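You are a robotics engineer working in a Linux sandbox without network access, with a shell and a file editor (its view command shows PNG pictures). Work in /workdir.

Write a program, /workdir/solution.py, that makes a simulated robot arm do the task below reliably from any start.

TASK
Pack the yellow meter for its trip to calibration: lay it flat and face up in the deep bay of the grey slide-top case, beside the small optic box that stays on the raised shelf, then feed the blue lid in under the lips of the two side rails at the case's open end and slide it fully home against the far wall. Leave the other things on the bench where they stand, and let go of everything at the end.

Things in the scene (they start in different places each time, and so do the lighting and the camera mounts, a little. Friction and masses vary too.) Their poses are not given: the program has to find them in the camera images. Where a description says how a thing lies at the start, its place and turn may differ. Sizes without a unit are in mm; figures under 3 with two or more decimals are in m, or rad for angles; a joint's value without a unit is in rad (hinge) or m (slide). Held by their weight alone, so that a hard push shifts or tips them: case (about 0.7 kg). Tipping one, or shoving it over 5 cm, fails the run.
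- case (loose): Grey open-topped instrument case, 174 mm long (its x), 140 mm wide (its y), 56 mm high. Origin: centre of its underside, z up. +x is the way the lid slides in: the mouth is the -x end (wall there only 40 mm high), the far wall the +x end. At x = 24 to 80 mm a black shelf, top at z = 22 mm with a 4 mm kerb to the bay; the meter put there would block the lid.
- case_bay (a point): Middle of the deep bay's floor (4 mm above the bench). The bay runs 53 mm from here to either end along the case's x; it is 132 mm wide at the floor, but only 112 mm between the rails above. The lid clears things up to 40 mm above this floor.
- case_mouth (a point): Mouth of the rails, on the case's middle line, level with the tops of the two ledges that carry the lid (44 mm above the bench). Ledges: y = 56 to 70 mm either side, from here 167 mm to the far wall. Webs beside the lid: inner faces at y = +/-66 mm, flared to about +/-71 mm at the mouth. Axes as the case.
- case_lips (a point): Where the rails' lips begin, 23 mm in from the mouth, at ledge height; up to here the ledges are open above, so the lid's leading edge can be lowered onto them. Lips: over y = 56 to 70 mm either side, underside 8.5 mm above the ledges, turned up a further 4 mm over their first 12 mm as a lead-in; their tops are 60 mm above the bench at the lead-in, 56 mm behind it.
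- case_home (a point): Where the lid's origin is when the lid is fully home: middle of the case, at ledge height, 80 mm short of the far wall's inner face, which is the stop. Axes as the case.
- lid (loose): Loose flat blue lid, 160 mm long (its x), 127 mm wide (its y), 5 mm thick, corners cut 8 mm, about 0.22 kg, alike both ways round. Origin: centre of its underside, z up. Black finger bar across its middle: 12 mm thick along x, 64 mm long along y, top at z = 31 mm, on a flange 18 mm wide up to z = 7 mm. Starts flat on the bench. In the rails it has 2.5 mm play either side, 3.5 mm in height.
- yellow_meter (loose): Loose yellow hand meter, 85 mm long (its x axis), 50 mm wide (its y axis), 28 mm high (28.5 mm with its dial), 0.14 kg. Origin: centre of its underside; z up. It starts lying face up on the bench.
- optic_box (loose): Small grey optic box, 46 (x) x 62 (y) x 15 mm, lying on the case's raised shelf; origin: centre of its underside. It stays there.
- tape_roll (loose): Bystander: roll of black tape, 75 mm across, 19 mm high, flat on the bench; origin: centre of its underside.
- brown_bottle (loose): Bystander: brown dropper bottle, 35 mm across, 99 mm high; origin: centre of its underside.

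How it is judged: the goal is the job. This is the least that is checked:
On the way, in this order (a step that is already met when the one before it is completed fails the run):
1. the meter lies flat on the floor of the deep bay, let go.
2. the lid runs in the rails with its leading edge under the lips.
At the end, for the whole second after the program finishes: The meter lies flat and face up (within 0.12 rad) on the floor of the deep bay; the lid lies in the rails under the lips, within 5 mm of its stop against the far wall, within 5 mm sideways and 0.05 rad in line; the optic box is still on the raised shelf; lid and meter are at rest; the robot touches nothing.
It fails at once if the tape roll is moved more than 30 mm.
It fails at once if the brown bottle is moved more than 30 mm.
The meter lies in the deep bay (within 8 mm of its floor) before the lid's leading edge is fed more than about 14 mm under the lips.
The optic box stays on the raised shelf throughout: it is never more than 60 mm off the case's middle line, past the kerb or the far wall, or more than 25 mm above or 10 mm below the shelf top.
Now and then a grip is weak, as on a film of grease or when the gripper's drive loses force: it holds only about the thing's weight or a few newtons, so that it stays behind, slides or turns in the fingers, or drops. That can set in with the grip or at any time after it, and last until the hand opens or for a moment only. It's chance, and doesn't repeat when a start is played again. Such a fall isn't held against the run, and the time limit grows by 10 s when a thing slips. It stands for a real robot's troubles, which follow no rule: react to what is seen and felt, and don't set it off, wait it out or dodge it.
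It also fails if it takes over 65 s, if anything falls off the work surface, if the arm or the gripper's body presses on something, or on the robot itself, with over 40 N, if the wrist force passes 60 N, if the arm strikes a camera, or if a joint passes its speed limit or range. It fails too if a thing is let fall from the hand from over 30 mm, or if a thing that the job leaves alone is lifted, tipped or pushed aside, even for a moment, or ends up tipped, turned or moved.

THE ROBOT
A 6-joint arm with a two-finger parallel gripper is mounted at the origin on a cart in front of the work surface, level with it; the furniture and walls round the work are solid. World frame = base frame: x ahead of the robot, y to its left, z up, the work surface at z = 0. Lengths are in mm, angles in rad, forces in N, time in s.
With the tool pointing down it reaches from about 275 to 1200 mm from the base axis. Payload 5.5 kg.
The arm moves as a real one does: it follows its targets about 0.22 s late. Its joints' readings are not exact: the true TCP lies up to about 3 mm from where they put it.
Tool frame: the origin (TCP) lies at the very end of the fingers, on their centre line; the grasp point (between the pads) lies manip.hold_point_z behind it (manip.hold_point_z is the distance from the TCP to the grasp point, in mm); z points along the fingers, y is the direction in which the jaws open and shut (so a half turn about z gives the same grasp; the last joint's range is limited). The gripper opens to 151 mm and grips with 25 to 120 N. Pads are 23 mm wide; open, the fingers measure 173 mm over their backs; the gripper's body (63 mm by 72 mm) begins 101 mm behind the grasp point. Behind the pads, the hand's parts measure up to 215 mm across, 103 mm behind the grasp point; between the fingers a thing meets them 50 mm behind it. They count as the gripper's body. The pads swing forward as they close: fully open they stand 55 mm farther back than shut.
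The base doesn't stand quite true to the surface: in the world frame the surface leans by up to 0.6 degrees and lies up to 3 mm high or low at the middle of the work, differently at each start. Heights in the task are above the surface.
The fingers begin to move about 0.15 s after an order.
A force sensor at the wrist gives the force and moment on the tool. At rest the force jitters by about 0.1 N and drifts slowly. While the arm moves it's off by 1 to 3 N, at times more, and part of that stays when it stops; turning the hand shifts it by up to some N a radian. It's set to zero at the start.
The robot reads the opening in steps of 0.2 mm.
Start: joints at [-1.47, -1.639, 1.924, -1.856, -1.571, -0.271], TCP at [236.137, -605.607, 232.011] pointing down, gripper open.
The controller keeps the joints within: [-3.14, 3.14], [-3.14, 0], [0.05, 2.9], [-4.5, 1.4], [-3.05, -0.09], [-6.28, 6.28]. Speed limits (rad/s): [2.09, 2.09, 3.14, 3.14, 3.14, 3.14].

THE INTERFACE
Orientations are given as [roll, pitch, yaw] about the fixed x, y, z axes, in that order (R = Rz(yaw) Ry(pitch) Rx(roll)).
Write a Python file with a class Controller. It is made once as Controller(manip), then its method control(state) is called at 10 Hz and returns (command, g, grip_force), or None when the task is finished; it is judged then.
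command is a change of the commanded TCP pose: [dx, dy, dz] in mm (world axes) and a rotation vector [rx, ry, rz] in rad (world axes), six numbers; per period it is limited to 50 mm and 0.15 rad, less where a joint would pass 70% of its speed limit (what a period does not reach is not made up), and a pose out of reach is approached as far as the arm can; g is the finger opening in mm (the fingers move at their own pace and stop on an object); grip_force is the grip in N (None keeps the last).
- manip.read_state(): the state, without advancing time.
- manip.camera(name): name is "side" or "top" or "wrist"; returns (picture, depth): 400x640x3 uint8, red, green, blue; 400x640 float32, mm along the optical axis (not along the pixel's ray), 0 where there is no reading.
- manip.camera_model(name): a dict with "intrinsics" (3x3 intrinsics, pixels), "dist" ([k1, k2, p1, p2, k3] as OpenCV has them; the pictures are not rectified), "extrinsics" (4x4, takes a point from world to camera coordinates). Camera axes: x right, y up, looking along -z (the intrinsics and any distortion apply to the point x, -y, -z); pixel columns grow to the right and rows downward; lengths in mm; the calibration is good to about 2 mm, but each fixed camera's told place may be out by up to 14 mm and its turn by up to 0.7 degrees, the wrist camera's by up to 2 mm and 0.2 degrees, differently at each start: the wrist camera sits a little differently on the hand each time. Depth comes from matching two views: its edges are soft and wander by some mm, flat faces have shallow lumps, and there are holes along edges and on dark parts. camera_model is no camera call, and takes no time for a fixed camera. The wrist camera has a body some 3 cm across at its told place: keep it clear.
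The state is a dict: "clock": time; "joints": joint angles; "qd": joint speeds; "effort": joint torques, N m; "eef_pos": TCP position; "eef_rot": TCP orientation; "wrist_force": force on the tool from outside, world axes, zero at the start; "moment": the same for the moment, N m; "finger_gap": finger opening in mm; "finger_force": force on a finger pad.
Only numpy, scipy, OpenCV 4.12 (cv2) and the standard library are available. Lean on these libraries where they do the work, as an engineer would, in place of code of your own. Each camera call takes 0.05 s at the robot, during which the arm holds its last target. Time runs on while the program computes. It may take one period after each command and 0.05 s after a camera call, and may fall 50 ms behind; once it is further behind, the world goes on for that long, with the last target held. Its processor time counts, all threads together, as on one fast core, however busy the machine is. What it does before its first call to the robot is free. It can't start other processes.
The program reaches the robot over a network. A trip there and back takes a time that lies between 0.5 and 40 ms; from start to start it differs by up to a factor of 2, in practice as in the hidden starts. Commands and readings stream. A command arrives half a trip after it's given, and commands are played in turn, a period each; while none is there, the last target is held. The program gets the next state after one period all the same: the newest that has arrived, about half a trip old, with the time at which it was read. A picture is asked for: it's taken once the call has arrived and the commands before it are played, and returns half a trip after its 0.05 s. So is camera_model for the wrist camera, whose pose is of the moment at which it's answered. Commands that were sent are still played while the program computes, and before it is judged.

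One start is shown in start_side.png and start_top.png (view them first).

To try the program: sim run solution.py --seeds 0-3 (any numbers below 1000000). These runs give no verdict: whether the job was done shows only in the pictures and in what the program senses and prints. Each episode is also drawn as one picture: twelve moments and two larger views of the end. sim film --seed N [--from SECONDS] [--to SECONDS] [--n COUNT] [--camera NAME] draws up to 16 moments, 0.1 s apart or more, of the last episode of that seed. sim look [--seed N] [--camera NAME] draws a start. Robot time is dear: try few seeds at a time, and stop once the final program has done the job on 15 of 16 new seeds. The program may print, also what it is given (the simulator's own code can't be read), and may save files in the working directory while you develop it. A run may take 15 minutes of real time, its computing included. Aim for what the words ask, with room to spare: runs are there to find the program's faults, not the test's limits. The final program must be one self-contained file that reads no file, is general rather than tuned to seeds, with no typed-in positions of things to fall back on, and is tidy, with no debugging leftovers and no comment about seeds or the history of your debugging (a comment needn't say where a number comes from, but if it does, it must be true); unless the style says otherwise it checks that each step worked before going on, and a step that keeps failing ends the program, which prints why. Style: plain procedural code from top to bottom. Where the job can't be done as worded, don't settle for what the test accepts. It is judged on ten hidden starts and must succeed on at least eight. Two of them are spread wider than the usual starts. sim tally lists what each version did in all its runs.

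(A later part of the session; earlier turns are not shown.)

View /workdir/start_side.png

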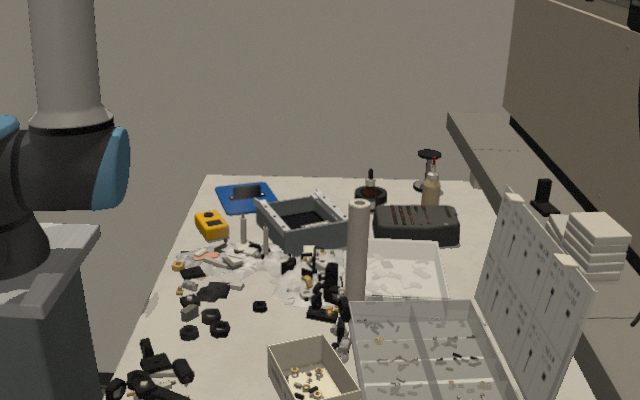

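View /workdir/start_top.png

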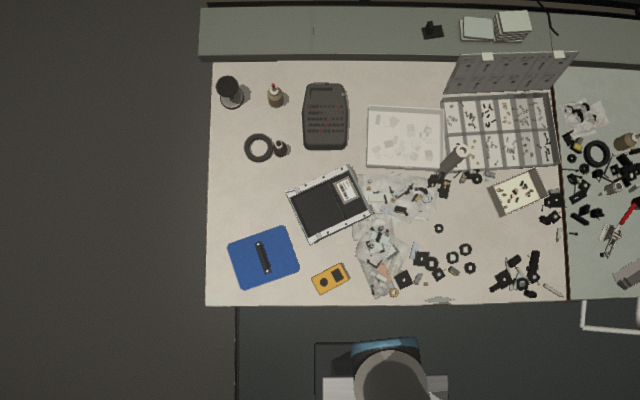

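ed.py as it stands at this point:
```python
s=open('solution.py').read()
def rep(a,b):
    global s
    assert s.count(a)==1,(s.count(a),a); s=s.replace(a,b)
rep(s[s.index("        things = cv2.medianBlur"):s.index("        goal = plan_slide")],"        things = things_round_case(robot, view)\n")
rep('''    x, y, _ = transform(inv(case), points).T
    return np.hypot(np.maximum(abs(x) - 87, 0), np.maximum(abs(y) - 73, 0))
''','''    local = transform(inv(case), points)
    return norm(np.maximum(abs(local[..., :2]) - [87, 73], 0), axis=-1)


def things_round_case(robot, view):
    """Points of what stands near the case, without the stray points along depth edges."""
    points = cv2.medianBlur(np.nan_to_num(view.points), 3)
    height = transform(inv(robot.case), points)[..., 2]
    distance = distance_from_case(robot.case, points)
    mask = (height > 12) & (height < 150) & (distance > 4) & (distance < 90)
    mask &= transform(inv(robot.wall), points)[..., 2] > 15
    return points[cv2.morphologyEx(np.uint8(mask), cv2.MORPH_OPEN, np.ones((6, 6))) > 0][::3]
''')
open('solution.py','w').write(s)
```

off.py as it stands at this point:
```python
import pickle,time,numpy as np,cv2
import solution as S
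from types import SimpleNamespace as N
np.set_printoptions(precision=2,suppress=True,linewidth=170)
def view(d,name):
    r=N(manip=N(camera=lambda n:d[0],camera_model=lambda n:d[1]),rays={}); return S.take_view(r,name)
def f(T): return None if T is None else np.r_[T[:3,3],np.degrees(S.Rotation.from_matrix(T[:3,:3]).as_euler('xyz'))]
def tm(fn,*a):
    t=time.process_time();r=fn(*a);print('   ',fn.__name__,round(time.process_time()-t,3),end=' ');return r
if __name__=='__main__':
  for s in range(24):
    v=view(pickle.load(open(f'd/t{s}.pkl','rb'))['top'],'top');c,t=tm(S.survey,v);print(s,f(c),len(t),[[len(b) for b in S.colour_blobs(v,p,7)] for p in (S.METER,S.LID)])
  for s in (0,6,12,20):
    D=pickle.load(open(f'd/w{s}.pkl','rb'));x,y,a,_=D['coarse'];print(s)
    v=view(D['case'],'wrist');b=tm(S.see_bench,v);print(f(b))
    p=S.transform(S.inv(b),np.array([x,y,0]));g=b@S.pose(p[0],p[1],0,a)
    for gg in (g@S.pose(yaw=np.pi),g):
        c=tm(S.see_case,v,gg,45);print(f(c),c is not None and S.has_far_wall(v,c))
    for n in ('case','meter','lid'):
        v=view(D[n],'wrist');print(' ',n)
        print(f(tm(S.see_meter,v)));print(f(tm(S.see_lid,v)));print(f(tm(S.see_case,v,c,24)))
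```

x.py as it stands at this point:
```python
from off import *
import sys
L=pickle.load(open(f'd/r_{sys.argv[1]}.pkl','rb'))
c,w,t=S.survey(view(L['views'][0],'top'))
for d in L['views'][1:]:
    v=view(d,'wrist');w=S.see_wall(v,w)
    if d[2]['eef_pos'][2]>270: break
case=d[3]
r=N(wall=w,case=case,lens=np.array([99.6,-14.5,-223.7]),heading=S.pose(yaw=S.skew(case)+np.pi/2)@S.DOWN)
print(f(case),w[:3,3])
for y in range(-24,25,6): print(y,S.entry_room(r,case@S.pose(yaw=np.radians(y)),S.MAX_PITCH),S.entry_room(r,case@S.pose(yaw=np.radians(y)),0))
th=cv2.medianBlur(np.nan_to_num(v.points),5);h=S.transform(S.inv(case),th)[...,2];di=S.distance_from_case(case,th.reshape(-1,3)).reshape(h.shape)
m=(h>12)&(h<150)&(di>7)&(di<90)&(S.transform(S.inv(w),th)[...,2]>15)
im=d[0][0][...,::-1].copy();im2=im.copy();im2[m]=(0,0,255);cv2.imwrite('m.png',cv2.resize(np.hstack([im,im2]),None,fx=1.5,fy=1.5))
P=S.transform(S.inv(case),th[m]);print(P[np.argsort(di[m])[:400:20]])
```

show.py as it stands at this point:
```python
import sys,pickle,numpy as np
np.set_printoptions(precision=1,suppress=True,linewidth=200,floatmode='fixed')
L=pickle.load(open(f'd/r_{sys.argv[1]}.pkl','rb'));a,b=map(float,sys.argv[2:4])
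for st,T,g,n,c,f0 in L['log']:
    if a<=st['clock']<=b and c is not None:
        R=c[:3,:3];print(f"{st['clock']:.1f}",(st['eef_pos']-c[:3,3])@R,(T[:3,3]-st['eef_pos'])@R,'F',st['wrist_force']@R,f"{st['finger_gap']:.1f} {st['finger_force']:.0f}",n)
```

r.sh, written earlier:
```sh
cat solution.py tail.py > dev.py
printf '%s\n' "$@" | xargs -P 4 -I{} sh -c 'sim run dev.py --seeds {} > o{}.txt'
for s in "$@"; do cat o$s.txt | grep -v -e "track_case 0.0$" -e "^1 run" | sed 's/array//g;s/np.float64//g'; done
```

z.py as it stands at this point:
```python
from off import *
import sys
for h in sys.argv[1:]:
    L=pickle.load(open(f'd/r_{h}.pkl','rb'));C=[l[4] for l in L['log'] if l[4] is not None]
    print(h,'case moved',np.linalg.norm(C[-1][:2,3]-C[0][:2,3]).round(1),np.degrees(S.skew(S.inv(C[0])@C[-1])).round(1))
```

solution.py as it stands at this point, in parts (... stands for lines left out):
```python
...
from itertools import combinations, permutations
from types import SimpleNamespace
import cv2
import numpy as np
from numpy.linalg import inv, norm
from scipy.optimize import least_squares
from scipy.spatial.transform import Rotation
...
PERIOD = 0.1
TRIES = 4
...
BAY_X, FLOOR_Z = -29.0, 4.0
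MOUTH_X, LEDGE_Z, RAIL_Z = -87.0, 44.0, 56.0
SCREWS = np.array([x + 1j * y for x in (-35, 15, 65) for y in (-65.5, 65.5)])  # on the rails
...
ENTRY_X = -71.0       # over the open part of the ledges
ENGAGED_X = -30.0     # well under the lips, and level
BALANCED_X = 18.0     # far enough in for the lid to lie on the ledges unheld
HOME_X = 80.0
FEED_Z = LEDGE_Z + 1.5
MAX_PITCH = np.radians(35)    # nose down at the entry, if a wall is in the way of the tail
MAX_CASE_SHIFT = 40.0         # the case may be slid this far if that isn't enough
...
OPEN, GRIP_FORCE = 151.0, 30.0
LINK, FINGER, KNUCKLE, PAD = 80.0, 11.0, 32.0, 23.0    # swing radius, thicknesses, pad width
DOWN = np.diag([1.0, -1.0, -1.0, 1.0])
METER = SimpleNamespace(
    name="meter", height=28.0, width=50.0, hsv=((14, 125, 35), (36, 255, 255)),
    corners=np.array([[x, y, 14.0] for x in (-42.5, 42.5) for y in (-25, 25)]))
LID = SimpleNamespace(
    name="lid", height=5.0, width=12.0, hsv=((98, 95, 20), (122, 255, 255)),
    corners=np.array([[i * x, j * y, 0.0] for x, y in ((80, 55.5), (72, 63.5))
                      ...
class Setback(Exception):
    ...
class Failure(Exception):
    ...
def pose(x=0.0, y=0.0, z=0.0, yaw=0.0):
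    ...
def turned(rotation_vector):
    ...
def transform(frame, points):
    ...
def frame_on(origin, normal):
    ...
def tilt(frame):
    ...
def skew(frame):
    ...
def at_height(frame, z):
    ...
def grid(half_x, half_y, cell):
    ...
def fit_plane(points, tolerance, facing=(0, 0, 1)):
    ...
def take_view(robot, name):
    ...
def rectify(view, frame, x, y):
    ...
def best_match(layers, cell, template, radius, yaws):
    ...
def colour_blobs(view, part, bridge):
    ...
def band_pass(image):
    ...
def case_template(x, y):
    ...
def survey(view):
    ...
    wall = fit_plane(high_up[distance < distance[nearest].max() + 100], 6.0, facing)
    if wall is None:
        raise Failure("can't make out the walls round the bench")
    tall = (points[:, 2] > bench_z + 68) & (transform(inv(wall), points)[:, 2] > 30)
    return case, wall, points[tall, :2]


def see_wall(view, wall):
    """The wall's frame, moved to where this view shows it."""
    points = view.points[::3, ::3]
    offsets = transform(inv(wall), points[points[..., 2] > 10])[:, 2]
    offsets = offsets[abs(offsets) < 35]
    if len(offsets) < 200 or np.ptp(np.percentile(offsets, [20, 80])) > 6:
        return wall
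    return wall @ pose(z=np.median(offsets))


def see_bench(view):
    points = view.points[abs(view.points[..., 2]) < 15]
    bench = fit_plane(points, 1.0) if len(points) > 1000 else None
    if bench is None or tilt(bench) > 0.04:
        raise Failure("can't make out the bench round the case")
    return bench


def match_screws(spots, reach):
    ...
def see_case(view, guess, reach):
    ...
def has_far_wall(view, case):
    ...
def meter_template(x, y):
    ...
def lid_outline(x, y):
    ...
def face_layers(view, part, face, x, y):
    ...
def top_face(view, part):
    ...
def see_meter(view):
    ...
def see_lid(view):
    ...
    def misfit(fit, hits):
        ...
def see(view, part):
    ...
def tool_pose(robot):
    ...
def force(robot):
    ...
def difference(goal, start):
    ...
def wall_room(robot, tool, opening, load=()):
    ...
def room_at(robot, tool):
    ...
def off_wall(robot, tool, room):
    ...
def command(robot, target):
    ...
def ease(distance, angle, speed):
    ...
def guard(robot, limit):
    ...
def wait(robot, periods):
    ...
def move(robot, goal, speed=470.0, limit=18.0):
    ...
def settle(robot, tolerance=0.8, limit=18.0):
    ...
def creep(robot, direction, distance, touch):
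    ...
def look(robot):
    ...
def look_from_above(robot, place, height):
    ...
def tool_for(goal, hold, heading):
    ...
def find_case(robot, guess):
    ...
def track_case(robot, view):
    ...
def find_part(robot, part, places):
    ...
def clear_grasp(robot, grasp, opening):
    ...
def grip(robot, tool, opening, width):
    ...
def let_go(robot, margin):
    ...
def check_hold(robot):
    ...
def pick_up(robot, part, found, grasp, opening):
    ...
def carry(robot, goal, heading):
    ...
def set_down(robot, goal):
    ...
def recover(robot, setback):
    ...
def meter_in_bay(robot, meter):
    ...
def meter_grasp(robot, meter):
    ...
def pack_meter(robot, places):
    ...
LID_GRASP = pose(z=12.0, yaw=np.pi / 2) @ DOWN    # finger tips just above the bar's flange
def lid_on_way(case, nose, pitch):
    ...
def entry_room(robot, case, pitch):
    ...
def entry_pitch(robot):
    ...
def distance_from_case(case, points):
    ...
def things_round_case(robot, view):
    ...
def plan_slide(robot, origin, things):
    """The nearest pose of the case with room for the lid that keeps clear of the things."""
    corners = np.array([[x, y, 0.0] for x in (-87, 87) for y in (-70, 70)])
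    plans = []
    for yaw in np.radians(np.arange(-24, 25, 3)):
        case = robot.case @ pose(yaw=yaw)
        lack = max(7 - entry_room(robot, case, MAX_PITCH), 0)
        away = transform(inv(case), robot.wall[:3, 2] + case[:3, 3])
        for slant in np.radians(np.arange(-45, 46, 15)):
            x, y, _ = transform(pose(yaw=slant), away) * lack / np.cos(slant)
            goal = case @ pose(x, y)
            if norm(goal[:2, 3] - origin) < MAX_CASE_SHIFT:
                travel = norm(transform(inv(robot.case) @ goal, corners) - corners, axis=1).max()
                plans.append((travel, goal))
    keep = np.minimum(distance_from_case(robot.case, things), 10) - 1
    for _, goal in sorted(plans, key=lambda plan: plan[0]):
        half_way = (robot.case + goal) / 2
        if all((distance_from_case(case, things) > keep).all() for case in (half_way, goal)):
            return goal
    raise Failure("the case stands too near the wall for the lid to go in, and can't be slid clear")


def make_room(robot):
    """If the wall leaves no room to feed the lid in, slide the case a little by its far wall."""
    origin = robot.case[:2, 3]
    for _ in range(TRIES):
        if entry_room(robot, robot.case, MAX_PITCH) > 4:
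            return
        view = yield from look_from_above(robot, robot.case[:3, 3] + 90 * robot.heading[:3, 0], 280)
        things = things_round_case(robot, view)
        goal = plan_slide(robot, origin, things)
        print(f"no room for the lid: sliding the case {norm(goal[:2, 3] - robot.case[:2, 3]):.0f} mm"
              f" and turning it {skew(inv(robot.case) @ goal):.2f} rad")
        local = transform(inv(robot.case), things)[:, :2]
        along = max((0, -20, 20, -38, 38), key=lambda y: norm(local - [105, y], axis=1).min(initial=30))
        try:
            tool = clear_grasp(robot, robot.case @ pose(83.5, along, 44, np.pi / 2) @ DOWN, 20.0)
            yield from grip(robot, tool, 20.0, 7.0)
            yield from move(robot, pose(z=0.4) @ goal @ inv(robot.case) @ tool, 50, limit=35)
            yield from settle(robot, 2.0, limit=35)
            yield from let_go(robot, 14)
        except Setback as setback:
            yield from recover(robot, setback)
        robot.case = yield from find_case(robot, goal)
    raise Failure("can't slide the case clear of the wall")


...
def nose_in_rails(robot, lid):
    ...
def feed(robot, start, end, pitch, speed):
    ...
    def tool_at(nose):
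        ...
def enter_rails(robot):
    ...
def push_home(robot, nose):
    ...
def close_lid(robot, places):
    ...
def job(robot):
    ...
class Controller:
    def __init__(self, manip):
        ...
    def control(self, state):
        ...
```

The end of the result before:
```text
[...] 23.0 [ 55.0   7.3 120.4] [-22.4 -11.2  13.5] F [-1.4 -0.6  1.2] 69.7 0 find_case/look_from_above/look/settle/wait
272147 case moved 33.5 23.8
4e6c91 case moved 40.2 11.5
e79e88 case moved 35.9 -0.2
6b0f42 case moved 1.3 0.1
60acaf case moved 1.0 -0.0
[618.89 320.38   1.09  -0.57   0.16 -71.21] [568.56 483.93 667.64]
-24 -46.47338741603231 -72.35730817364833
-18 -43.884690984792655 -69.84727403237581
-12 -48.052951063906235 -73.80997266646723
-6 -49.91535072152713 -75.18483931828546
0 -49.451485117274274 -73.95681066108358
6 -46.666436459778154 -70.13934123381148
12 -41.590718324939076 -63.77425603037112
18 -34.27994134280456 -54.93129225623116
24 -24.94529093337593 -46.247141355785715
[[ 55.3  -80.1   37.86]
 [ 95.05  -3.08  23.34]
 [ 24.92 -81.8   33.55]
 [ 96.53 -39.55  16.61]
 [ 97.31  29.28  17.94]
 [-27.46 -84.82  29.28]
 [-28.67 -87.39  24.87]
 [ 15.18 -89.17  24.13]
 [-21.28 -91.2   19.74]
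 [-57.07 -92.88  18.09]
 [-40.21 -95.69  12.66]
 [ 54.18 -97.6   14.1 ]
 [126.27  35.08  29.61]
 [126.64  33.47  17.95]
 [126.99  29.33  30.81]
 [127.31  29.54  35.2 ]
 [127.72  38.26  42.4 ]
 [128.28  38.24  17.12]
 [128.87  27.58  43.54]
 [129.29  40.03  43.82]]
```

```bash
cd /workdir; cat > ed.py <<'E'
s=open('solution.py').read()
def rep(a,b):
    global s
    assert s.count(a)==1,(s.count(a),a); s=s.replace(a,b)
rep(s[s.index("def see_wall"):s.index("def see_bench")],'''def see_wall(view, wall):
    """The wall's frame, corrected by as much of the wall as this view shows."""
    points = view.points[::3, ::3]
    local = transform(inv(wall), points[points[..., 2] > 10])
    local = local[abs(local[:, 2]) < 35]
    if len(local) < 200 or np.ptp(np.percentile(local[:, 2], [20, 80])) > 6:
        return wall
    local = local[abs(local[:, 2] - np.median(local[:, 2])) < 5]
    spread = np.cov(local.T)
    slopes = np.linalg.solve(spread[:2, :2] + 30 ** 2 * np.eye(2), spread[:2, 2])    # damped fit
    return wall @ frame_on(local.mean(0), [*-slopes, 1.0])


''')
rep('''    """The nearest pose of the case with room for the lid that keeps clear of the things."""''','''    """The nearest pose of the case with room for the lid, and a place along the far wall
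    to pull it there by, such that case and fingers keep clear of the things."""''')
rep('''        half_way = (robot.case + goal) / 2
        if all((distance_from_case(case, things) > keep).all() for case in (half_way, goal)):
            return goal
''','''        way = robot.case, (robot.case + goal) / 2, goal
        if all((distance_from_case(case, things) > keep).all() for case in way):
            local = np.vstack([transform(inv(case), things)[:, :2] for case in way])
            for along in (0, -20, 20, -38, 38):
                if not (abs(local - [100, along]) < [22, PAD / 2 + 12]).all(1).any():
                    return goal, along
''')
rep('''        things = things_round_case(robot, view)
        goal = plan_slide(robot, origin, things)
''','''        goal, along = plan_slide(robot, origin, things_round_case(robot, view))
''')
rep(s[s.index("        local = transform(inv(robot.case), things)[:, :2]\n        along"):s.index("        try:\n            tool = clear_grasp(robot, robot.case")],"")
rep("pose(z=0.4) @ goal","pose(z=0.6) @ goal")
open('solution.py','w').write(s)
E
python3 ed.py; cat > x.py <<'E'
from off import *
import sys
for h in sys.argv[1:]:
  L=pickle.load(open(f'd/r_{h}.pkl','rb'));print(h)
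  c,w,t=S.survey(view(L['views'][0],'top'))
  for d in L['views'][1:]:
    v=view(d,'wrist');w=S.see_wall(v,w);n=w[:3,2]
    P=v.points;m=(P[...,2]>85)&(P[...,2]<108)&(P[...,0]>640)&(P[...,1]<420)&(P[...,0]<800)&(v.hsv[...,2]<90)
    m=cv2.erode(np.uint8(m),np.ones((3,3)))>0
    print(round(d[2]['clock'],1),d[2]['eef_pos'],'wall y',round((w[:3,3]@n-n[0]*520-n[2]*60)/n[1],1),n*100,'bottle',m.sum(),np.median(P[m],0) if m.any() else '')
    if d[2]['eef_pos'][2]>270:
        case=d[3];r=N(wall=w,case=case,lens=np.array([99.6,-14.5,-223.7]),heading=S.pose(yaw=S.skew(case)+np.pi/2)@S.DOWN)
        g,a=tm(S.plan_slide,r,case[:2,3],S.things_round_case(r,v));print(f(S.inv(case)@g),a)
E
python3 x.py 272147 4e6c91 e79e88; sh r.sh 1 2 3 4 5 7 8 9 | grep -v -e " see " -e track_case
```

```text
272147
4.0 [605.28 320.11 135.03] wall y 482.6 [  -0.83 -100.      0.04] bottle 222 [694.79 195.25  95.91]
5.6 [498.15 113.   110.06] wall y 482.6 [  -0.83 -100.      0.04] bottle 0 
9.7 [518.52 108.43  18.95] wall y 482.6 [  -0.83 -100.      0.04] bottle 0 
12.2 [607.13 347.91  81.  ] wall y 482.5 [  -0.84 -100.      0.12] bottle 0 
16.1 [607.48 348.04 109.67] wall y 482.4 [  -0.8  -100.      0.18] bottle 0 
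17.5 [701.9  354.44 279.67] wall y 483.6 [  -0.79 -100.      0.06] bottle 57 [695.85 195.15  94.63]
    plan_slide 0.014 [ 24.24 -28.12  -0.     0.     0.    24.  ] -38
23.5 [627.42 288.11 134.82] wall y 483.2 [  -0.69 -100.      0.16] bottle 198 [694.81 195.68  94.19]
24.9 [402.61 304.53 110.06] wall y 481.7 [  -0.64 -100.      0.11] bottle 0 
28.6 [417.45 304.62  28.08] wall y 480.0 [  -0.7  -100.      0.12] bottle 0 
30.8 [540.73 384.74 134.61] wall y 481.5 [  -0.68 -100.      0.35] bottle 0 
34.4 [552.96 370.92  59.92] wall y 482.6 [  -0.84 -100.      0.16] bottle 0 
40.2 [627.43 288.58 109.94] wall y 483.0 [  -0.68 -100.      0.23] bottle 171 [695.87 195.64  95.01]
4e6c91
4.1 [621.36 324.92 135.01] wall y 480.8 [  -0.78 -100.     -0.43] bottle 208 [777.97 271.38  95.11]
5.6 [524.16 138.23 110.07] wall y 480.8 [  -0.78 -100.     -0.43] bottle 0 
9.0 [521.87 131.45  17.24] wall y 480.8 [  -0.78 -100.     -0.43] bottle 0 
11.3 [597.97 349.52  81.2 ] wall y 480.8 [ -0.91 -99.99  -0.5 ] bottle 0 
15.2 [598.52 349.95 109.67] wall y 480.7 [  -0.87 -100.     -0.47] bottle 0 
16.6 [692.   356.39 279.65] wall y 481.6 [ -0.88 -99.99  -0.55] bottle 65 [778.14 272.16  93.29]
    plan_slide 0.009 [ 37.73 -10.89   0.     0.     0.    12.  ] 0
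22.2 [614.35 284.35 134.82] wall y 480.8 [  -0.8  -100.     -0.46] bottle 134 [776.59 271.08  95.26]
23.5 [447.68 245.04 110.09] wall y 480.8 [  -0.8  -100.     -0.46] bottle 0 
27.5 [440.6  238.04  27.47] wall y 480.8 [  -0.8  -100.     -0.46] bottle 0 
30.1 [530.02 381.85 134.58] wall y 480.0 [  -0.62 -100.     -0.25] bottle 0 
33.6 [541.89 368.55  60.3 ] wall y 480.3 [  -0.84 -100.     -0.43] bottle 0 
39.5 [616.14 285.66 109.94] wall y 480.7 [  -0.88 -100.     -0.42] bottle 288 [776.85 270.7   93.53]
e79e88
4.1 [657.29 312.72 135.02] wall y 482.4 [  -0.64 -100.     -0.  ] bottle 184 [791.42 273.51  91.92]
5.8 [519.69  74.18 110.06] wall y 482.4 [  -0.64 -100.     -0.  ] bottle 0 
9.7 [510.31  63.38  14.08] wall y 482.4 [  -0.64 -100.     -0.  ] bottle 0 
12.6 [631.46 328.94 114.9 ] wall y 482.2 [  -0.74 -100.      0.15] bottle 1 [787.52 272.15  85.13]
16.9 [631.43 329.55 109.7 ] wall y 482.1 [  -0.79 -100.      0.27] bottle 163 [790.06 272.51  92.47]
18.4 [723.29 347.77 279.71] wall y 483.1 [  -0.77 -100.      0.21] bottle 45 [792.66 274.21  92.01]
    plan_slide 0.011 [ 30.58 -16.51  -0.    -0.     0.    -0.  ] 0
24.0 [645.65 267.73 134.83] wall y 482.2 [  -0.73 -100.      0.18] bottle 0 
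25.4 [457.62 292.64 110.07] wall y 480.6 [  -0.9  -100.      0.22] bottle 0 
28.7 [448.73 282.34  22.48] wall y 480.6 [  -0.9  -100.      0.22] bottle 0 
30.7 [585.9  383.48 129.35] wall y 481.6 [  -0.72 -100.      0.45] bottle 0 
34.3 [594.41 367.04  54.32] wall y 481.8 [  -0.83 -100.      0.38] bottle 0 
40.1 [645.45 268.49 109.95] wall y 482.0 [  -0.71 -100.      0.37] bottle 0 
seed 1: ran (33.16 s, 0.97 s of it while the program computed)
  peaks (forces smoothed over 0.04 s; joint_speed as a share of its limit): {'wrist_N': 13.85, 'joint_speed': 0.49}
  printed:
      20.6 entry_pitch (0, (48.2), (48.2))
    done: the meter is in the bay and the lid is home
    log d24d38
seed 1 drawn, picture: /workdir/pics/film_40_1.png
seed 2: ran (33.77 s, 0.95 s of it while the program computed)
  peaks (forces smoothed over 0.04 s; joint_speed as a share of its limit): {'wrist_N': 10.45, 'joint_speed': 0.47}
  printed:
      21.4 entry_pitch (0, (55.2), (55.2))
    done: the meter is in the bay and the lid is home
    log 29519b
seed 2 drawn, picture: /workdir/pics/film_39_2.png
seed 3: ran (30.06 s, 0.99 s of it while the program computed)
  peaks (forces smoothed over 0.04 s; joint_speed as a share of its limit): {'wrist_N': 15.81, 'joint_speed': 0.46}
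  printed:
      18.7 entry_pitch (0, (68.9), (68.9))
    done: the meter is in the bay and the lid is home
    log a1fc57
seed 3 drawn, picture: /workdir/pics/film_42_3.png
seed 4: ran (33.42 s, 0.97 s of it while the program computed)
  peaks (forces smoothed over 0.04 s; joint_speed as a share of its limit): {'wrist_N': 15.78, 'joint_speed': 0.49}
  printed:
      20.6 entry_pitch (0, (71.0), (71.0))
    done: the meter is in the bay and the lid is home
    log ce85f9
seed 4 drawn, picture: /workdir/pics/film_41_4.png
seed 5: ran (33.78 s, 0.9 s of it while the program computed)
  peaks (forces smoothed over 0.04 s; joint_speed as a share of its limit): {'wrist_N': 8.96, 'joint_speed': 0.47}
  printed:
      21.0 entry_pitch (0, (36.9), (36.9))
    done: the meter is in the bay and the lid is home
    log 959d8b
seed 5 drawn, picture: /workdir/pics/film_43_5.png
seed 7: ran (33.8 s, 0.88 s of it while the program computed)
  peaks (forces smoothed over 0.04 s; joint_speed as a share of its limit): {'wrist_N': 11.23, 'joint_speed': 0.52}
  printed:
      21.1 entry_pitch (20, (2.5), (11.6))
    done: the meter is in the bay and the lid is home
    log f48776
seed 7 drawn, picture: /workdir/pics/film_44_7.png
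seed 8: ran (33.92 s, 0.95 s of it while the program computed)
  peaks (forces smoothed over 0.04 s; joint_speed as a share of its limit): {'wrist_N': 13.01, 'joint_speed': 0.49}
  printed:
      21.2 entry_pitch (0, (77.1), (77.1))
    done: the meter is in the bay and the lid is home
    log e42919
seed 8 drawn, picture: /workdir/pics/film_45_8.png
seed 9: ran (31.81 s, 0.95 s of it while the program computed)
  peaks (forces smoothed over 0.04 s; joint_speed as a share of its limit): {'wrist_N': 10.68, 'joint_speed': 0.5}
  printed:
      19.7 entry_pitch (0, (168.7), (168.7))
    done: the meter is in the bay and the lid is home
    log 8f3594
seed 9 drawn, picture: /workdir/pics/film_46_9.png
```

```bash
cd /workdir; cat > q.py <<'E'
import pickle,glob,numpy as np
for p in sorted(glob.glob('d/r_*.pkl')):
    L=pickle.load(open(p,'rb'))['log']
    F=[l[0]['finger_force'] for k,l in enumerate(L) if l[2]==0 and all(m[2]==0 for m in L[k-6:k])]
    print(p,round(min(F),1),end='; ')
E
python3 q.py; cat > fault.py <<'E'

_C2=Controller
class Controller(_C2):
    n=0; left=None
    def control(s,st):
        r=super().control(st)
        part,phase,k,dur=FAULT
        if r is not None and s.robot.part and s.robot.part.name==part and phase in _LOG['log'][-1][3] and s.left is None:
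            s.n+=1
            if s.n>=k: s.left=dur; s.g=st['finger_gap']+4; print('  FAULT',round(st['clock'],1),_f(inv(s.robot.case)@tool_pose(s.robot))[:3])
        if s.left and r is not None:
            s.left-=1
            if r[1]==0: r=(r[0],s.g,r[2])
        return r
E
cat > rf.sh <<'E'
# args: seed:part:phase:k:dur
for a in "$@"; do IFS=: read s p ph k d <<X
$a
X
( (cat solution.py tail.py; echo "FAULT=('$p','$ph',$k,$d)"; cat fault.py) > devf$s.py; sim run devf$s.py --seeds $s > o$s.txt ) & done; wait
for a in "$@"; do echo "== $a"; cat o${a%%:*}.txt | grep -v -e "track_case" -e "^1 run" | sed 's/array//g;s/np.float64//g'; done
E
bash rf.sh 21:meter:carry:13:3 22:lid:enter_rails/check_hold:4:3 23:lid:enter_rails/feed:9:4 19:meter:pick_up/move:1:25
```

```text
d/r_272147.pkl 30.6; d/r_29519b.pkl 30.7; d/r_4e6c91.pkl 30.5; d/r_60acaf.pkl 30.7; d/r_6b0f42.pkl 31.3; d/r_8f3594.pkl 30.8; d/r_959d8b.pkl 30.5; d/r_a1fc57.pkl 30.6; d/r_b4d156.pkl 30.9; d/r_ce85f9.pkl 19.9; d/r_d1d851.pkl 50.3; d/r_d24d38.pkl 30.6; d/r_da065d.pkl 30.9; d/r_e42919.pkl 30.4; d/r_e79e88.pkl 30.7; d/r_f48776.pkl 30.7; == 21:meter:carry:13:3
seed 21: ran (31.98 s, 0.97 s of it while the program computed)
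  peaks (forces smoothed over 0.04 s; joint_speed as a share of its limit): {'wrist_N': 10.92, 'joint_speed': 0.45}
  printed:
      5.2 see ('meter', ([ -58.2, -171.1,   -0. ,   -0.2,    0.4,   64.8]), None)
      8.4 see ('meter', ([ -56.9, -172.5,   13.1,    0.1,    0.2,   63.8]), ([-0.4,  1.6,  3.5,  0.3,  0.2,  1. ]))
      10.4 see ('meter', ([-29.9,  -1.2,  76.4,   0. ,   0.1,  90.3]), ([-0.5,  0.8,  3.5,  0.3,  0.1,  0.7]))
      14.2 see ('meter', ([-28.9,  -0.6,   4. ,   0.1,   0.4,  90.2]), None)
      15.6 see ('lid', ([-200.6,  -59.6,   -0.8,    0.1,    0.1,  111.4]), None)
      19.6 see ('lid', ([-200.2,  -61.4,   12.2,    0.1,    0.2,  111.5]), ([ -0.2,   1.5,  12.5,  -0. ,  -0.1, -90.1]))
      19.6 entry_pitch (0, (75.7), (75.7))
      21.9 see ('lid', ([-151.1,   -0.7,   76.6,    0.1,   -0. ,  179.9]), ([ -0.3,   1.5,  12.6,   0. ,  -0. , -90.1]))
      24.9 see ('lid', ([-110.2,   -0.3,   45.3,    0. ,   -0. ,  180. ]), ([ -0.3,   1.6,  12.6,   0. ,  -0. , -90. ]))
      30.6 see ('lid', ([  -0.1,    0.3,   44.3,    0.1,   -0. , -179.8]), None)
    done: the meter is in the bay and the lid is home
    log cd9a79
seed 21 drawn, picture: /workdir/pics/film_47_21.png
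== 22:lid:enter_rails/check_hold:4:3
seed 22: ran (40.09 s, 1.11 s of it while the program computed)
  peaks (forces smoothed over 0.04 s; joint_speed as a share of its limit): {'wrist_N': 17.9, 'joint_speed': 0.47}
  printed:
      4.8 see ('meter', ([ -39.3, -137.5,    0.2,   -0.6,    0.2,   21.5]), None)
      8.8 see ('meter', ([ -40.3, -138.6,   13.1,    0.1,    0.1,   21.5]), ([-1.1,  0.6,  3.8,  0.6,  0. , -0. ]))
      11.1 see ('meter', ([-29.3,  -0.9,  76. ,  -0. ,   0.2,  89. ]), ([-1.5,  0.7,  3.9,  0.6, -0.1,  0.9]))
      15.1 see ('meter', ([-28.3,   1. ,   4.1,   0.1,   0.2,  89. ]), None)
      16.6 see ('lid', ([-215.9,  -39.5,   -0.8,    0.1,   -0.1, -124. ]), None)
      20.3 see ('lid', ([-215.7,  -38.2,   11.9,    0.2,   -0.1, -123.9]), ([  0.6,   1.5,  13. ,   0.1,   0. , -90.1]))
      20.3 entry_pitch (0, (96.9), (96.9))
      FAULT 22.1 [-153.6   -1.5   88.7]
      22.5 see ('lid', ([-150.8,   -0.3,   24.3,    0.2,   16.5,  180. ]), ([  0.4,   1.9,  64.6,   0.3, -16.4, -90. ]))
    setback: the lid slipped out of the fingers
      24.4 see ('lid', ([-151.6,    0.7,   23.7,    0.2,   17.3, -180. ]), None)
      28.4 see ('lid', ([-150.1,    0.1,   36.3,    0.1,   17.4, -179.8]), ([ -0.6,   1.7,  13.3,  -0.2,  -0.1, -90.2]))
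      28.4 entry_pitch (0, (97.0), (97.0))
      30.0 see ('lid', ([-151.1,   -0.4,   75.7,    0. ,    0.1, -179.9]), ([ -0.7,   1.7,  13.3,  -0.2,  -0.2, -90.2]))
      32.9 see ('lid', ([-110.2,   -0.2,   45.3,    0. ,   -0.1,  179.9]), ([ -0.6,   1.8,  13.3,  -0.2,  -0.1, -90.2]))
      38.7 see ('lid', ([   0.5,    0.2,   44.5,    0.1,    0. , -179.8]), None)
    done: the meter is in the bay and the lid is home
    log b46f2d
seed 22 drawn, picture: /workdir/pics/film_48_22.png
== 23:lid:enter_rails/feed:9:4
seed 23: ran (40.57 s, 1.02 s of it while the program computed)
  peaks (forces smoothed over 0.04 s; joint_speed as a share of its limit): {'wrist_N': 15.87, 'joint_speed': 0.48}
  printed:
      5.0 see ('meter', ([  -5.2, -171.8,   -0.2,    0.6,   -0.1,  179.6]), None)
      9.3 see ('meter', ([  -5.4, -172.4,   12.7,   -0.2,   -0.3,  179.6]), ([ -0.2,   0.5,   3.8,  -0.8,   0.3, 180. ]))
      12.1 see ('meter', ([-28. ,  -1.1,  76.1,  -0.1,  -0. , -90.4]), ([  -0.9,    1.4,    3.8,   -0.9,    0.3, -179.7]))
      16.0 see ('meter', ([-29.3,   0.5,   4. ,   0.1,  -0.5, -90.4]), None)
      17.2 see ('lid', ([-157.8,  -93.6,   -0.6,    0. ,    0.2,  101.2]), None)
      21.4 see ('lid', ([-158.7,  -95.7,   12. ,    0.2,    0.1,  101.2]), ([ -1.2,   1.6,  12.9,   0.2,   0.1, -90. ]))
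      21.4 entry_pitch (0, (70.0), (70.0))
      24.0 see ('lid', ([-150.9,   -0.4,   76.5,    0.1,    0.1, -180. ]), ([ -1.2,   1.6,  12.9,   0.2,   0.1, -90. ]))
      FAULT 26.0 [-140.     0.9   58.1]
      27.2 see ('lid', ([-107.5,    0.1,   39.7,    0.1,    6. ,  179.8]), ([ -1.5,   4.4,  19.7,   0.4,  -6. , -89.8]))
      33.4 see ('lid', ([  3.3,   0.2,  44.4,   0.1,   0. , 179.9]), None)
      39.2 see ('lid', ([   0.1,   -1.4,   44. ,    0.1,    0. , -179.9]), None)
    done: the meter is in the bay and the lid is home
    log ecc624
seed 23 drawn, picture: /workdir/pics/film_50_23.png
== 19:meter:pick_up/move:1:25
seed 19: ran (42.3 s, 1.12 s of it while the program computed)
  peaks (forces smoothed over 0.04 s; joint_speed as a share of its limit): {'wrist_N': 15.56, 'joint_speed': 0.51}
  printed:
      5.0 see ('meter', ([  44.8, -141.6,    0.6,   -0.5,   -0.2,  -15.3]), None)
      FAULT 8.3 [  45.1 -141.2    4. ]
      9.1 see ('meter', ([  44.5, -141.9,    0.6,   -0. ,   -0.4,  -18.3]), ([   0.2,   -0.4,   16.8,    0.4,    0.1, -177. ]))
    setback: the meter slid in the fingers as it was lifted
      13.4 see ('meter', ([  44.3, -141.4,    0.8,   -0.5,   -0.2,  -19.3]), None)
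      17.3 see ('meter', ([  43.7, -140.9,   13.4,   -0.1,   -0.1,  -15.3]), ([  0.5,   0.4,   4. ,   0.4,  -0.1, 176. ]))
      19.8 see ('meter', ([-29.4,   0.2,  76.2,   0.1,  -0.1, -90.3]), ([  0.5,   0.4,   3.9,   0.6,  -0. , 176.4]))
      23.8 see ('meter', ([-29.5,   0.2,   3.9,   0. ,  -0.3, -90.3]), None)
      25.2 see ('lid', ([-189.2,   -3.8,   -1. ,   -0.1,    0.1,   92.9]), None)
      29.4 see ('lid', ([-188.8,   -4.1,   12. ,   -0. ,    0.2,   92.7]), ([  0.5,   0.2,  12.7,   0.1,  -0. , -89.9]))
      29.4 entry_pitch (0, (86.3), (86.3))
      32.1 see ('lid', ([-151.2,   -0.1,   75.7,    0. ,    0. , -179.9]), ([  0.4,   0.2,  12.7,   0. ,  -0. , -90. ]))
      35.1 see ('lid', ([-110.2,   -0.2,   45.3,    0. ,   -0. ,  180. ]), ([  0.4,   0.4,  12.7,   0. ,   0. , -90. ]))
      40.9 see ('lid', ([   0.8,    0.1,   44.6,    0. ,   -0. , -179.8]), None)
    done: the meter is in the bay and the lid is home
    log 43ae9d
seed 19 drawn, picture: /workdir/pics/film_49_19.png
```

```bash
cd /workdir; grep track o23.txt; python3 show.py ecc624 25.8 39 | cut -c1-125; python3 show.py ce85f9 0 40 | awk '$(NF-1)>5 && $(NF-1)<29'
```

```text
      5.0 track_case 0.0
      9.3 track_case 0.0
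      12.1 track_case 0.28
      16.0 track_case 0.32
      17.2 track_case 0.0
      21.4 track_case 0.0
      24.0 track_case 1.08
      27.2 track_case 0.0
      33.4 track_case 16.55
      39.2 track_case 0.51
25.8 [-147.3    0.9   58.2] [12.8  0.3  0.2] F [-0.8 -0.8 -2.9] 9.8 30 enter_rails/feed
25.9 [-143.9    0.9   58.2] [14.2  0.2  0.2] F [-1.1 -0.4 -3.1] 9.8 30 enter_rails/feed
26.0 [-140.0    0.9   58.1] [14.9  0.2  0.2] F [-0.3 -0.5 -3.3] 9.8 30 enter_rails/feed
26.1 [-135.7    0.9   58.1] [14.8  0.2  0.2] F [-0.4 -1.0 -2.9] 9.8 30 enter_rails/feed
26.2 [-131.2    0.9   58.1] [14.0  0.2  0.3] F [-0.8 -0.9 -0.4] 13.1 0 enter_rails/feed
26.3 [-127.0    1.3   58.5] [12.8 -0.1  0.2] F [-4.8 -0.4  3.9] 13.8 2 enter_rails/feed
26.4 [-122.8    1.4   58.6] [10.5 -0.2  0.3] F [-4.1 -0.6  2.7] 13.8 2 enter_rails/feed
26.5 [-119.1    1.4   58.7] [ 7.5 -0.2  0.4] F [-4.0 -0.7  2.7] 13.8 2 enter_rails/feed
26.6 [-116.1    1.4   58.9] [ 4.5 -0.2  0.2] F [-3.3 -1.9  7.8] 10.4 22 enter_rails/check_hold/look/settle/wait
26.7 [-114.0    1.6   59.3] [ 2.4 -0.5 -0.2] F [-4.3 -0.9  5.4] 9.4 31 enter_rails/check_hold/look/settle/wait
26.8 [-112.9    1.5   59.3] [ 1.3 -0.4 -0.3] F [-4.4 -0.9  4.5] 9.4 31 enter_rails/check_hold/look/settle/wait
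26.9 [-112.3    1.5   59.4] [ 0.7 -0.4 -0.3] F [-4.6 -0.7  4.2] 9.4 30 enter_rails/check_hold/look/settle/wait
27.0 [-112.1    1.5   59.4] [ 0.5 -0.3 -0.3] F [-4.8 -0.8  4.1] 9.4 30 enter_rails/check_hold/look/settle/wait
27.1 [-112.0    1.5   59.4] [ 0.2 -0.3  1.4] F [-4.8 -0.6  4.2] 9.4 30 feed/move
27.3 [-111.9    1.5   59.4] [-0.2 -0.2  4.5] F [-4.9 -0.6  4.0] 9.4 30 feed/move
27.4 [-111.9    1.4   59.8] [-0.4 -0.0  5.8] F [-2.0  0.5  1.0] 9.4 30 feed/move
27.5 [-112.0    1.1   61.0] [0.7 0.2 4.6] F [-0.6 -0.5 -0.5] 9.4 30 feed
27.6 [-112.1    1.0   62.7] [3.9 0.3 2.9] F [-0.1 -0.6 -1.2] 9.4 30 feed
27.7 [-111.8    1.0   64.0] [8.2 0.4 1.6] F [-0.6 -0.7 -2.2] 9.4 30 feed
27.8 [-110.5    1.0   64.7] [12.6  0.3  0.9] F [-0.7 -0.6 -2.4] 9.4 30 feed
27.9 [-107.9    1.1   65.1] [16.3  0.3  0.5] F [-1.1 -0.4 -2.4] 9.4 30 feed
28.0 [-104.0    1.1   65.3] [18.9  0.2  0.3] F [-0.6 -0.3 -2.9] 9.4 30 feed
28.1 [-98.9   1.1  65.3] [20.1  0.2  0.3] F [-0.7 -0.1 -2.3] 9.4 30 feed
28.2 [-93.2   1.1  65.4] [20.1  0.2  0.2] F [-1.0 -0.3 -2.4] 9.4 30 feed
28.3 [-87.1   1.1  65.4] [18.5  0.2  0.2] F [-0.8 -0.2 -2.8] 9.4 30 feed
28.4 [-81.0   1.1  65.4] [15.5  0.2  0.2] F [-0.5 -0.6 -2.4] 9.4 30 feed
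28.5 [-75.5   1.2  65.4] [11.1  0.2  0.2] F [-0.0 -0.6 -2.9] 9.4 30 feed
28.6 [-70.9   1.1  65.4] [6.6 0.2 0.2] F [-0.1 -0.8 -2.3] 9.4 30 settle/wait
28.7 [-67.7   1.1  65.4] [3.3 0.2 0.2] F [-0.2 -0.7 -2.6] 9.4 30 settle/wait
28.8 [-65.9   1.1  65.4] [1.5 0.2 0.2] F [-0.5 -0.7 -2.1] 9.4 30 push_home/let_go/wait
28.9 [-65.1   1.1  65.4] [0.7 0.2 0.2] F [-0.6 -0.4 -2.2] 9.4 30 push_home/let_go/wait
29.0 [-64.7   1.1  65.4] [0.3 0.2 0.2] F [-0.8 -1.0 -0.5] 13.2 0 push_home/let_go/wait
29.1 [-64.5   1.3  65.6] [0.1 0.0 0.0] F [-0.8 -0.4  0.1] 15.4 0 push_home/let_go/wait
29.2 [-64.4   1.3  65.6] [1.3 0.0 0.0] F [-0.7 -0.4  0.1] 15.4 0 push_home/move
29.3 [-64.4   1.3  65.6] [4.6 0.0 0.0] F [-0.8 -0.4  0.2] 15.4 0 push_home/move
29.4 [-64.0   1.3  65.6] [9.3 0.0 0.0] F [-1.0 -0.5 -0.0] 15.4 0 push_home/move
29.5 [-62.6   1.3  65.6] [14.3  0.0  0.0] F [-1.8 -0.4 -0.1] 15.4 0 push_home/move
29.6 [-59.6   1.3  65.6] [18.6  0.0  0.0] F [-1.6 -0.6  0.0] 15.4 0 push_home/move
29.7 [-55.2   1.3  65.6] [21.8 -0.0  0.0] F [-1.5 -0.2  0.1] 15.4 0 push_home/move
29.8 [-49.5   1.4  65.6] [23.8 -0.0 -0.0] F [-1.9 -0.7 -0.3] 15.4 0 push_home/move
29.9 [-42.8   1.4  65.6] [24.3 -0.1 -0.0] F [-1.2 -0.9  0.7] 15.4 0 push_home/move
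30.0 [-35.6   1.4  65.6] [23.5 -0.1 -0.0] F [-1.3 -0.4  1.0] 15.4 0 push_home/move
30.1 [-28.2   1.4  65.6] [21.3 -0.1 -0.0] F [-1.2 -0.7  0.8] 15.4 0 push_home/move
30.2 [-21.2   1.5  65.6] [17.6 -0.1 -0.0] F [-1.5 -0.3  1.2] 15.4 0 push_home/move
30.3 [-14.9   1.5  65.6] [12.5 -0.1 -0.1] F [-1.3 -0.3  1.0] 15.4 0 push_home/move
30.4 [-9.7  1.5 65.7] [ 7.3 -0.1 -0.1] F [-1.2 -0.5  1.5] 15.4 0 push_home/settle/wait
30.5 [-6.1  1.4 65.7] [ 3.7 -0.1 -0.1] F [-1.4 -0.5  0.9] 15.4 0 push_home/settle/wait
30.6 [-4.1  1.4 65.7] [ 1.7 -0.1 -0.1] F [-1.4 -0.6  1.1] 15.4 0 push_home/settle/wait
30.7 [-3.2  1.4 65.7] [ 1.4 -0.1 -0.1] F [-1.3 -0.3  1.3] 15.4 1 push_home/creep
30.8 [-2.7  1.4 65.7] [ 1.6 -0.1 -0.1] F [-1.5 -0.6  1.2] 15.4 1 push_home/creep
30.9 [-2.4  1.4 65.7] [ 1.8 -0.1 -0.1] F [-1.6 -0.3  1.3] 15.4 1 push_home/creep
31.0 [-1.9  1.4 65.7] [ 1.9 -0.1 -0.1] F [-1.6 -0.5  1.3] 15.4 1 push_home/creep
31.1 [-1.4  1.4 65.7] [ 2.0 -0.1 -0.1] F [-1.6 -0.4  1.3] 15.4 1 push_home/creep
31.2 [-0.8  1.4 65.7] [ 2.0 -0.1 -0.1] F [-1.4 -0.4  1.1] 15.4 1 push_home/creep
31.3 [-0.2  1.4 65.7] [ 2.1 -0.1 -0.1] F [-1.5 -0.4  1.2] 15.4 1 push_home/creep
31.4 [ 0.4  1.4 65.7] [ 2.1 -0.1 -0.1] F [-1.4 -0.5  1.2] 15.4 1 push_home/creep
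31.5 [ 1.0  1.4 65.7] [ 2.1 -0.1 -0.1] F [-1.4 -0.5  1.1] 15.4 1 push_home/creep
31.6 [ 1.6  1.4 65.7] [ 2.1 -0.1 -0.1] F [-1.4 -0.5  1.1] 15.4 1 push_home/creep
31.7 [ 2.2  1.4 65.7] [-0.5 -0.1 -0.1] F [-1.3 -0.4  1.0] 15.4 1 push_home/move
31.8 [ 2.7  1.4 65.7] [-1.1 -0.1 -0.1] F [-1.3 -0.4  1.0] 15.4 0 push_home/let_go/wait
31.9 [ 2.6  1.4 65.6] [-0.9 -0.1 -0.1] F [-0.4 -0.5  0.1] 15.4 0 push_home/let_go/wait
32.0 [ 2.2  1.3 65.6] [-0.5 -0.0  0.0] F [-0.7 -0.6 -0.1] 19.2 0 push_home/let_go/wait
32.1 [ 1.9  1.3 65.6] [-0.2 -0.0 -0.0] F [-0.7 -0.3  0.0] 31.1 0 push_home/let_go/wait
32.2 [ 1.7  1.3 65.6] [-0.1 -0.0 10.2] F [-0.6 -0.6 -0.1] 31.3 0 find_part/look_from_above/move
32.3 [ 1.6  1.3 65.7] [ 0.0  0.0 20.2] F [-0.6 -0.4 -0.6] 31.3 0 find_part/look_from_above/move
32.4 [ 1.6  1.1 68.6] [ 0.1  0.1 27.4] F [-0.7 -0.5 -0.5] 31.3 0 find_part/look_from_above/move
32.5 [ 1.7  1.2 75.2] [ 0.1  0.1 30.8] F [ 0.1 -0.9 -0.5] 31.3 0 find_part/look_from_above/move
32.6 [ 1.9  1.2 83.6] [-0.2 -0.0 22.4] F [-0.1 -1.0  0.4] 35.1 0 find_part/look_from_above/look/settle/wait
32.7 [ 1.9  1.2 92.7] [-0.2  0.0 13.3] F [-1.5 -0.5  1.1] 51.1 0 find_part/look_from_above/look/settle/wait
32.8 [ 1.7  1.3 99.6] [ 0.0 -0.1  6.3] F [-0.1 -0.5  0.9] 67.0 0 find_part/look_from_above/look/settle/wait
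32.9 [  1.6   1.3 103.2] [ 0.1 -0.1  2.8] F [-0.4 -0.5  0.3] 82.9 0 find_part/look_from_above/look/settle/wait
33.0 [  1.6   1.3 104.8] [ 0.1 -0.1  1.2] F [-0.5 -0.6  0.5] 99.1 0 find_part/look_from_above/look/settle/wait
33.1 [  1.7   1.2 105.5] [ 0.1 -0.0  0.5] F [-0.3 -0.7  0.2] 115.0 0 find_part/look_from_above/look/settle/wait
33.2 [  1.7   1.2 105.7] [ 0.0 -0.0  0.2] F [-0.4 -0.5 -0.1] 130.6 0 find_part/look_from_above/look/settle/wait
33.3 [-14.8  -0.4 105.3] [ 1.5 -0.8 20.6] F [-0.5 -0.3 -0.1] 143.6 0 grip/move
33.6 [-14.8  -0.5 105.6] [ 1.5 -0.7 20.3] F [-0.8 -0.3 -1.3] 150.7 0 grip/settle/wait
33.7 [-14.3  -0.9 111.1] [ 1.1 -0.3 14.7] F [-1.1 -0.1 -0.5] 148.0 0 grip/settle/wait
33.8 [-13.7  -0.7 118.6] [ 0.5 -0.5  7.2] F [-0.6 -0.6  0.7] 136.5 0 grip/settle/wait
33.9 [-13.4  -0.9 122.7] [ 0.2 -0.4  3.2] F [-0.4 -0.8  0.2] 121.5 0 grip/settle/wait
34.0 [-13.3  -1.0 124.5] [ 0.1 -0.2  1.3] F [-0.6 -0.5  0.0] 103.3 0 grip/settle/wait
34.1 [-13.3  -1.1 125.3] [ 0.0 -0.1  0.6] F [-0.6 -0.4 -0.3] 83.3 0 grip/settle/wait
34.2 [-13.3  -1.2 125.6] [ 0.0 -0.0  0.2] F [-0.6 -0.5 -0.3] 67.2 0 grip/settle/wait
34.3 [-13.3  -1.2 125.8] [ 0.0 -0.0  0.1] F [-0.4 -0.5 -0.1] 51.3 0 grip/settle/wait
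34.4 [-13.3  -1.2 125.8] [ 0.0 -0.0 -3.8] F [-0.5 -0.4 -0.2] 35.1 0 grip/move
34.5 [-13.2  -1.2 125.8] [  0.0  -0.0 -13.8] F [-0.5 -0.5  0.1] 32.1 0 grip/move
34.6 [-13.2  -1.1 124.6] [ -0.0  -0.2 -26.3] F [-0.6 -0.4  0.5] 32.1 0 grip/move
34.7 [-13.2  -1.0 120.3] [ -0.1  -0.3 -36.9] F [-0.6 -0.6  0.7] 32.1 0 grip/move
34.8 [-13.1  -0.9 112.0] [ -0.1  -0.5 -42.3] F [-0.9 -0.6  0.3] 32.1 0 grip/move
34.9 [-13.2  -1.0 100.3] [ -0.1  -0.4 -40.6] F [-0.4 -0.4 -0.3] 32.1 0 grip/move
35.0 [-13.1  -1.0  87.4] [ -0.1  -0.4 -31.5] F [-0.7  0.1 -0.4] 32.1 0 grip/move
35.1 [-13.1  -1.1  75.1] [ -0.1  -0.3 -19.2] F [-0.1 -0.6 -0.5] 32.1 0 grip/settle/wait
35.2 [-13.2  -1.4  65.7] [-0.0 -0.0 -9.8] F [-0.5 -0.2 -0.3] 32.1 0 grip/settle/wait
35.3 [-13.2  -1.5  60.2] [ 0.0  0.1 -4.4] F [-0.3 -0.5 -0.4] 32.1 0 grip/settle/wait
35.4 [-13.2  -1.5  57.7] [ 0.0  0.1 -1.8] F [-0.5 -0.4 -0.3] 32.1 0 grip/settle/wait
35.5 [-13.2  -1.4  56.6] [ 0.0  0.1 -0.8] F [-0.8 -0.7 -0.4] 32.1 0 grip/wait
35.6 [-13.2  -1.4  56.2] [ 0.0  0.0 -0.3] F [-0.8 -0.5 -0.1] 32.1 0 grip/wait
35.7 [-13.2  -1.4  56.0] [ 0.0  0.0 -0.1] F [-0.6 -0.5 -0.2] 28.2 0 grip/wait
35.8 [-13.3  -1.4  55.9] [ 0.1 -0.0 -0.1] F [-0.4  0.2  0.3] 12.5 0 grip/wait
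35.9 [-13.1  -1.0  56.2] [-0.1 -0.4 -0.4] F [-0.4 -1.1  5.1] 9.8 32 grip/wait
36.0 [-13.1  -1.0  56.2] [-0.1 -0.4  0.6] F [-0.5 -1.2  5.2] 9.8 32 move
36.1 [-13.1  -1.0  56.3] [-0.1 -0.4  0.6] F [-0.4 -0.6  4.1] 9.8 32 push_home/let_go/wait
36.2 [-13.2  -1.2  56.3] [-0.1 -0.2  0.5] F [-0.1 -0.1 -0.9] 9.8 31 push_home/let_go/wait
36.3 [-13.3  -1.5  56.4] [0.1 0.1 0.5] F [-0.4 -0.8 -0.5] 13.6 0 push_home/let_go/wait
36.4 [-13.2  -1.4  56.7] [0.0 0.0 0.2] F [-0.3 -0.7  0.1] 15.7 0 push_home/let_go/wait
36.5 [-13.2  -1.4  56.8] [ 3.4 -0.0  0.1] F [-0.4 -0.5  0.1] 15.7 0 push_home/move
36.6 [-13.2  -1.4  56.8] [ 9.7 -0.0  0.0] F [-0.7 -0.6  0.1] 15.7 0 push_home/move
36.7 [-12.1  -1.4  56.8] [12.1  0.0  0.0] F [-0.8 -0.3 -0.3] 15.7 0 push_home/move
36.8 [-9.1 -1.4 56.9] [ 9.1 -0.0 -0.0] F [-0.9 -0.6  0.1] 15.7 0 push_home/settle/wait
36.9 [-5.3 -1.3 56.9] [ 5.3 -0.1 -0.0] F [-1.2 -0.1  0.2] 15.7 0 push_home/settle/wait
37.0 [-2.5 -1.3 56.9] [ 2.5 -0.1 -0.0] F [-0.8 -0.1  0.2] 15.7 0 push_home/settle/wait
37.1 [-1.1 -1.3 56.9] [ 1.7 -0.1 -0.0] F [-1.2 -0.2  0.4] 15.7 0 push_home/creep
37.2 [-0.5 -1.3 56.9] [ 1.7 -0.1 -0.0] F [-1.3 -0.5  0.7] 15.7 0 push_home/creep
37.3 [-0.1 -1.3 56.9] [ 1.9 -0.0 -0.0] F [-1.5 -0.3  0.4] 15.7 0 push_home/creep
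37.4 [ 0.4 -1.3 56.9] [0.0 0.0 0.0] F [-3.5 -0.8  1.8] 15.7 1 push_home/creep
37.5 [ 0.7 -1.4 56.9] [-2.3  0.0  0.0] F [-3.7 -0.7  2.1] 15.7 2 push_home/move
37.6 [ 0.6 -1.3 56.9] [-2.3  0.0  0.0] F [-2.7 -0.6  1.2] 15.7 1 push_home/let_go/wait
37.7 [ 0.1 -1.3 56.9] [-1.7 -0.0  0.0] F [-0.6 -0.8  0.1] 15.7 0 push_home/let_go/wait
37.8 [-0.8 -1.4 56.9] [-0.9  0.0  0.0] F [-0.6 -0.6  0.2] 19.6 0 push_home/let_go/wait
37.9 [-1.3 -1.4 56.9] [-0.4  0.0  0.0] F [-0.5 -0.5 -0.0] 31.5 0 push_home/let_go/wait
38.0 [-1.5 -1.3 56.9] [-0.1 -0.0 14.2] F [-0.5 -0.3 -0.2] 31.7 0 find_part/look_from_above/move
38.1 [-1.6 -1.4 57.1] [ 0.0  0.0 28.3] F [-0.6 -0.3 -0.9] 31.7 0 find_part/look_from_above/move
38.2 [-1.7 -1.6 61.1] [ 0.2  0.2 44.2] F [-0.7 -0.5 -0.9] 31.7 0 find_part/look_from_above/move
38.3 [-1.6 -1.5 70.3] [ 0.1  0.0 35.0] F [-0.6 -0.2 -1.4] 31.7 0 find_part/look_from_above/look/settle/wait
38.4 [-1.5 -1.3 83.7] [ 0.0 -0.2 21.6] F [-1.1 -0.8 -0.1] 35.5 0 find_part/look_from_above/look/settle/wait
38.5 [-1.4 -0.9 95.1] [-0.1 -0.6 10.2] F [-0.5 -0.9  1.4] 51.5 0 find_part/look_from_above/look/settle/wait
38.6 [ -1.4  -1.1 100.9] [-0.1 -0.4  4.4] F [-0.3 -0.8  0.6] 67.4 0 find_part/look_from_above/look/settle/wait
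38.7 [ -1.5  -1.3 103.5] [-0.0 -0.2  1.9] F [-0.4 -0.8  0.3] 83.3 0 find_part/look_from_above/look/settle/wait
38.8 [ -1.5  -1.4 104.5] [-0.0 -0.1  0.8] F [-0.5 -0.7  0.4] 99.5 0 find_part/look_from_above/look/settle/wait
38.9 [ -1.5  -1.4 105.0] [-0.0 -0.1  0.3] F [-0.4 -0.5  0.4] 115.4 0 find_part/look_from_above/look/settle/wait
39.0 [ -1.5  -1.5 105.2] [ 0.0 -0.0  0.1] F [-0.4 -0.4 -0.1] 130.9 0 find_part/look_from_above/look/settle/wait
27.3 [-74.4   0.1  58.2] [11.1  0.1  0.1] F [ 0.3  0.5 -1.2] 10.2 28 feed
27.4 [-69.9   0.1  58.2] [6.5 0.1 0.1] F [-0.1  0.8 -1.2] 10.6 20 settle/wait
27.5 [-66.6   0.1  58.2] [3.3 0.1 0.1] F [ 0.1  0.3 -1.1] 10.8 20 settle/wait
27.6 [-64.8   0.1  58.2] [1.5 0.1 0.1] F [ 0.0  0.4 -0.7] 10.8 20 push_home/let_go/wait
27.7 [-64.0   0.1  58.2] [0.7 0.1 0.1] F [-0.1  0.2 -0.6] 10.8 20 push_home/let_go/wait
```

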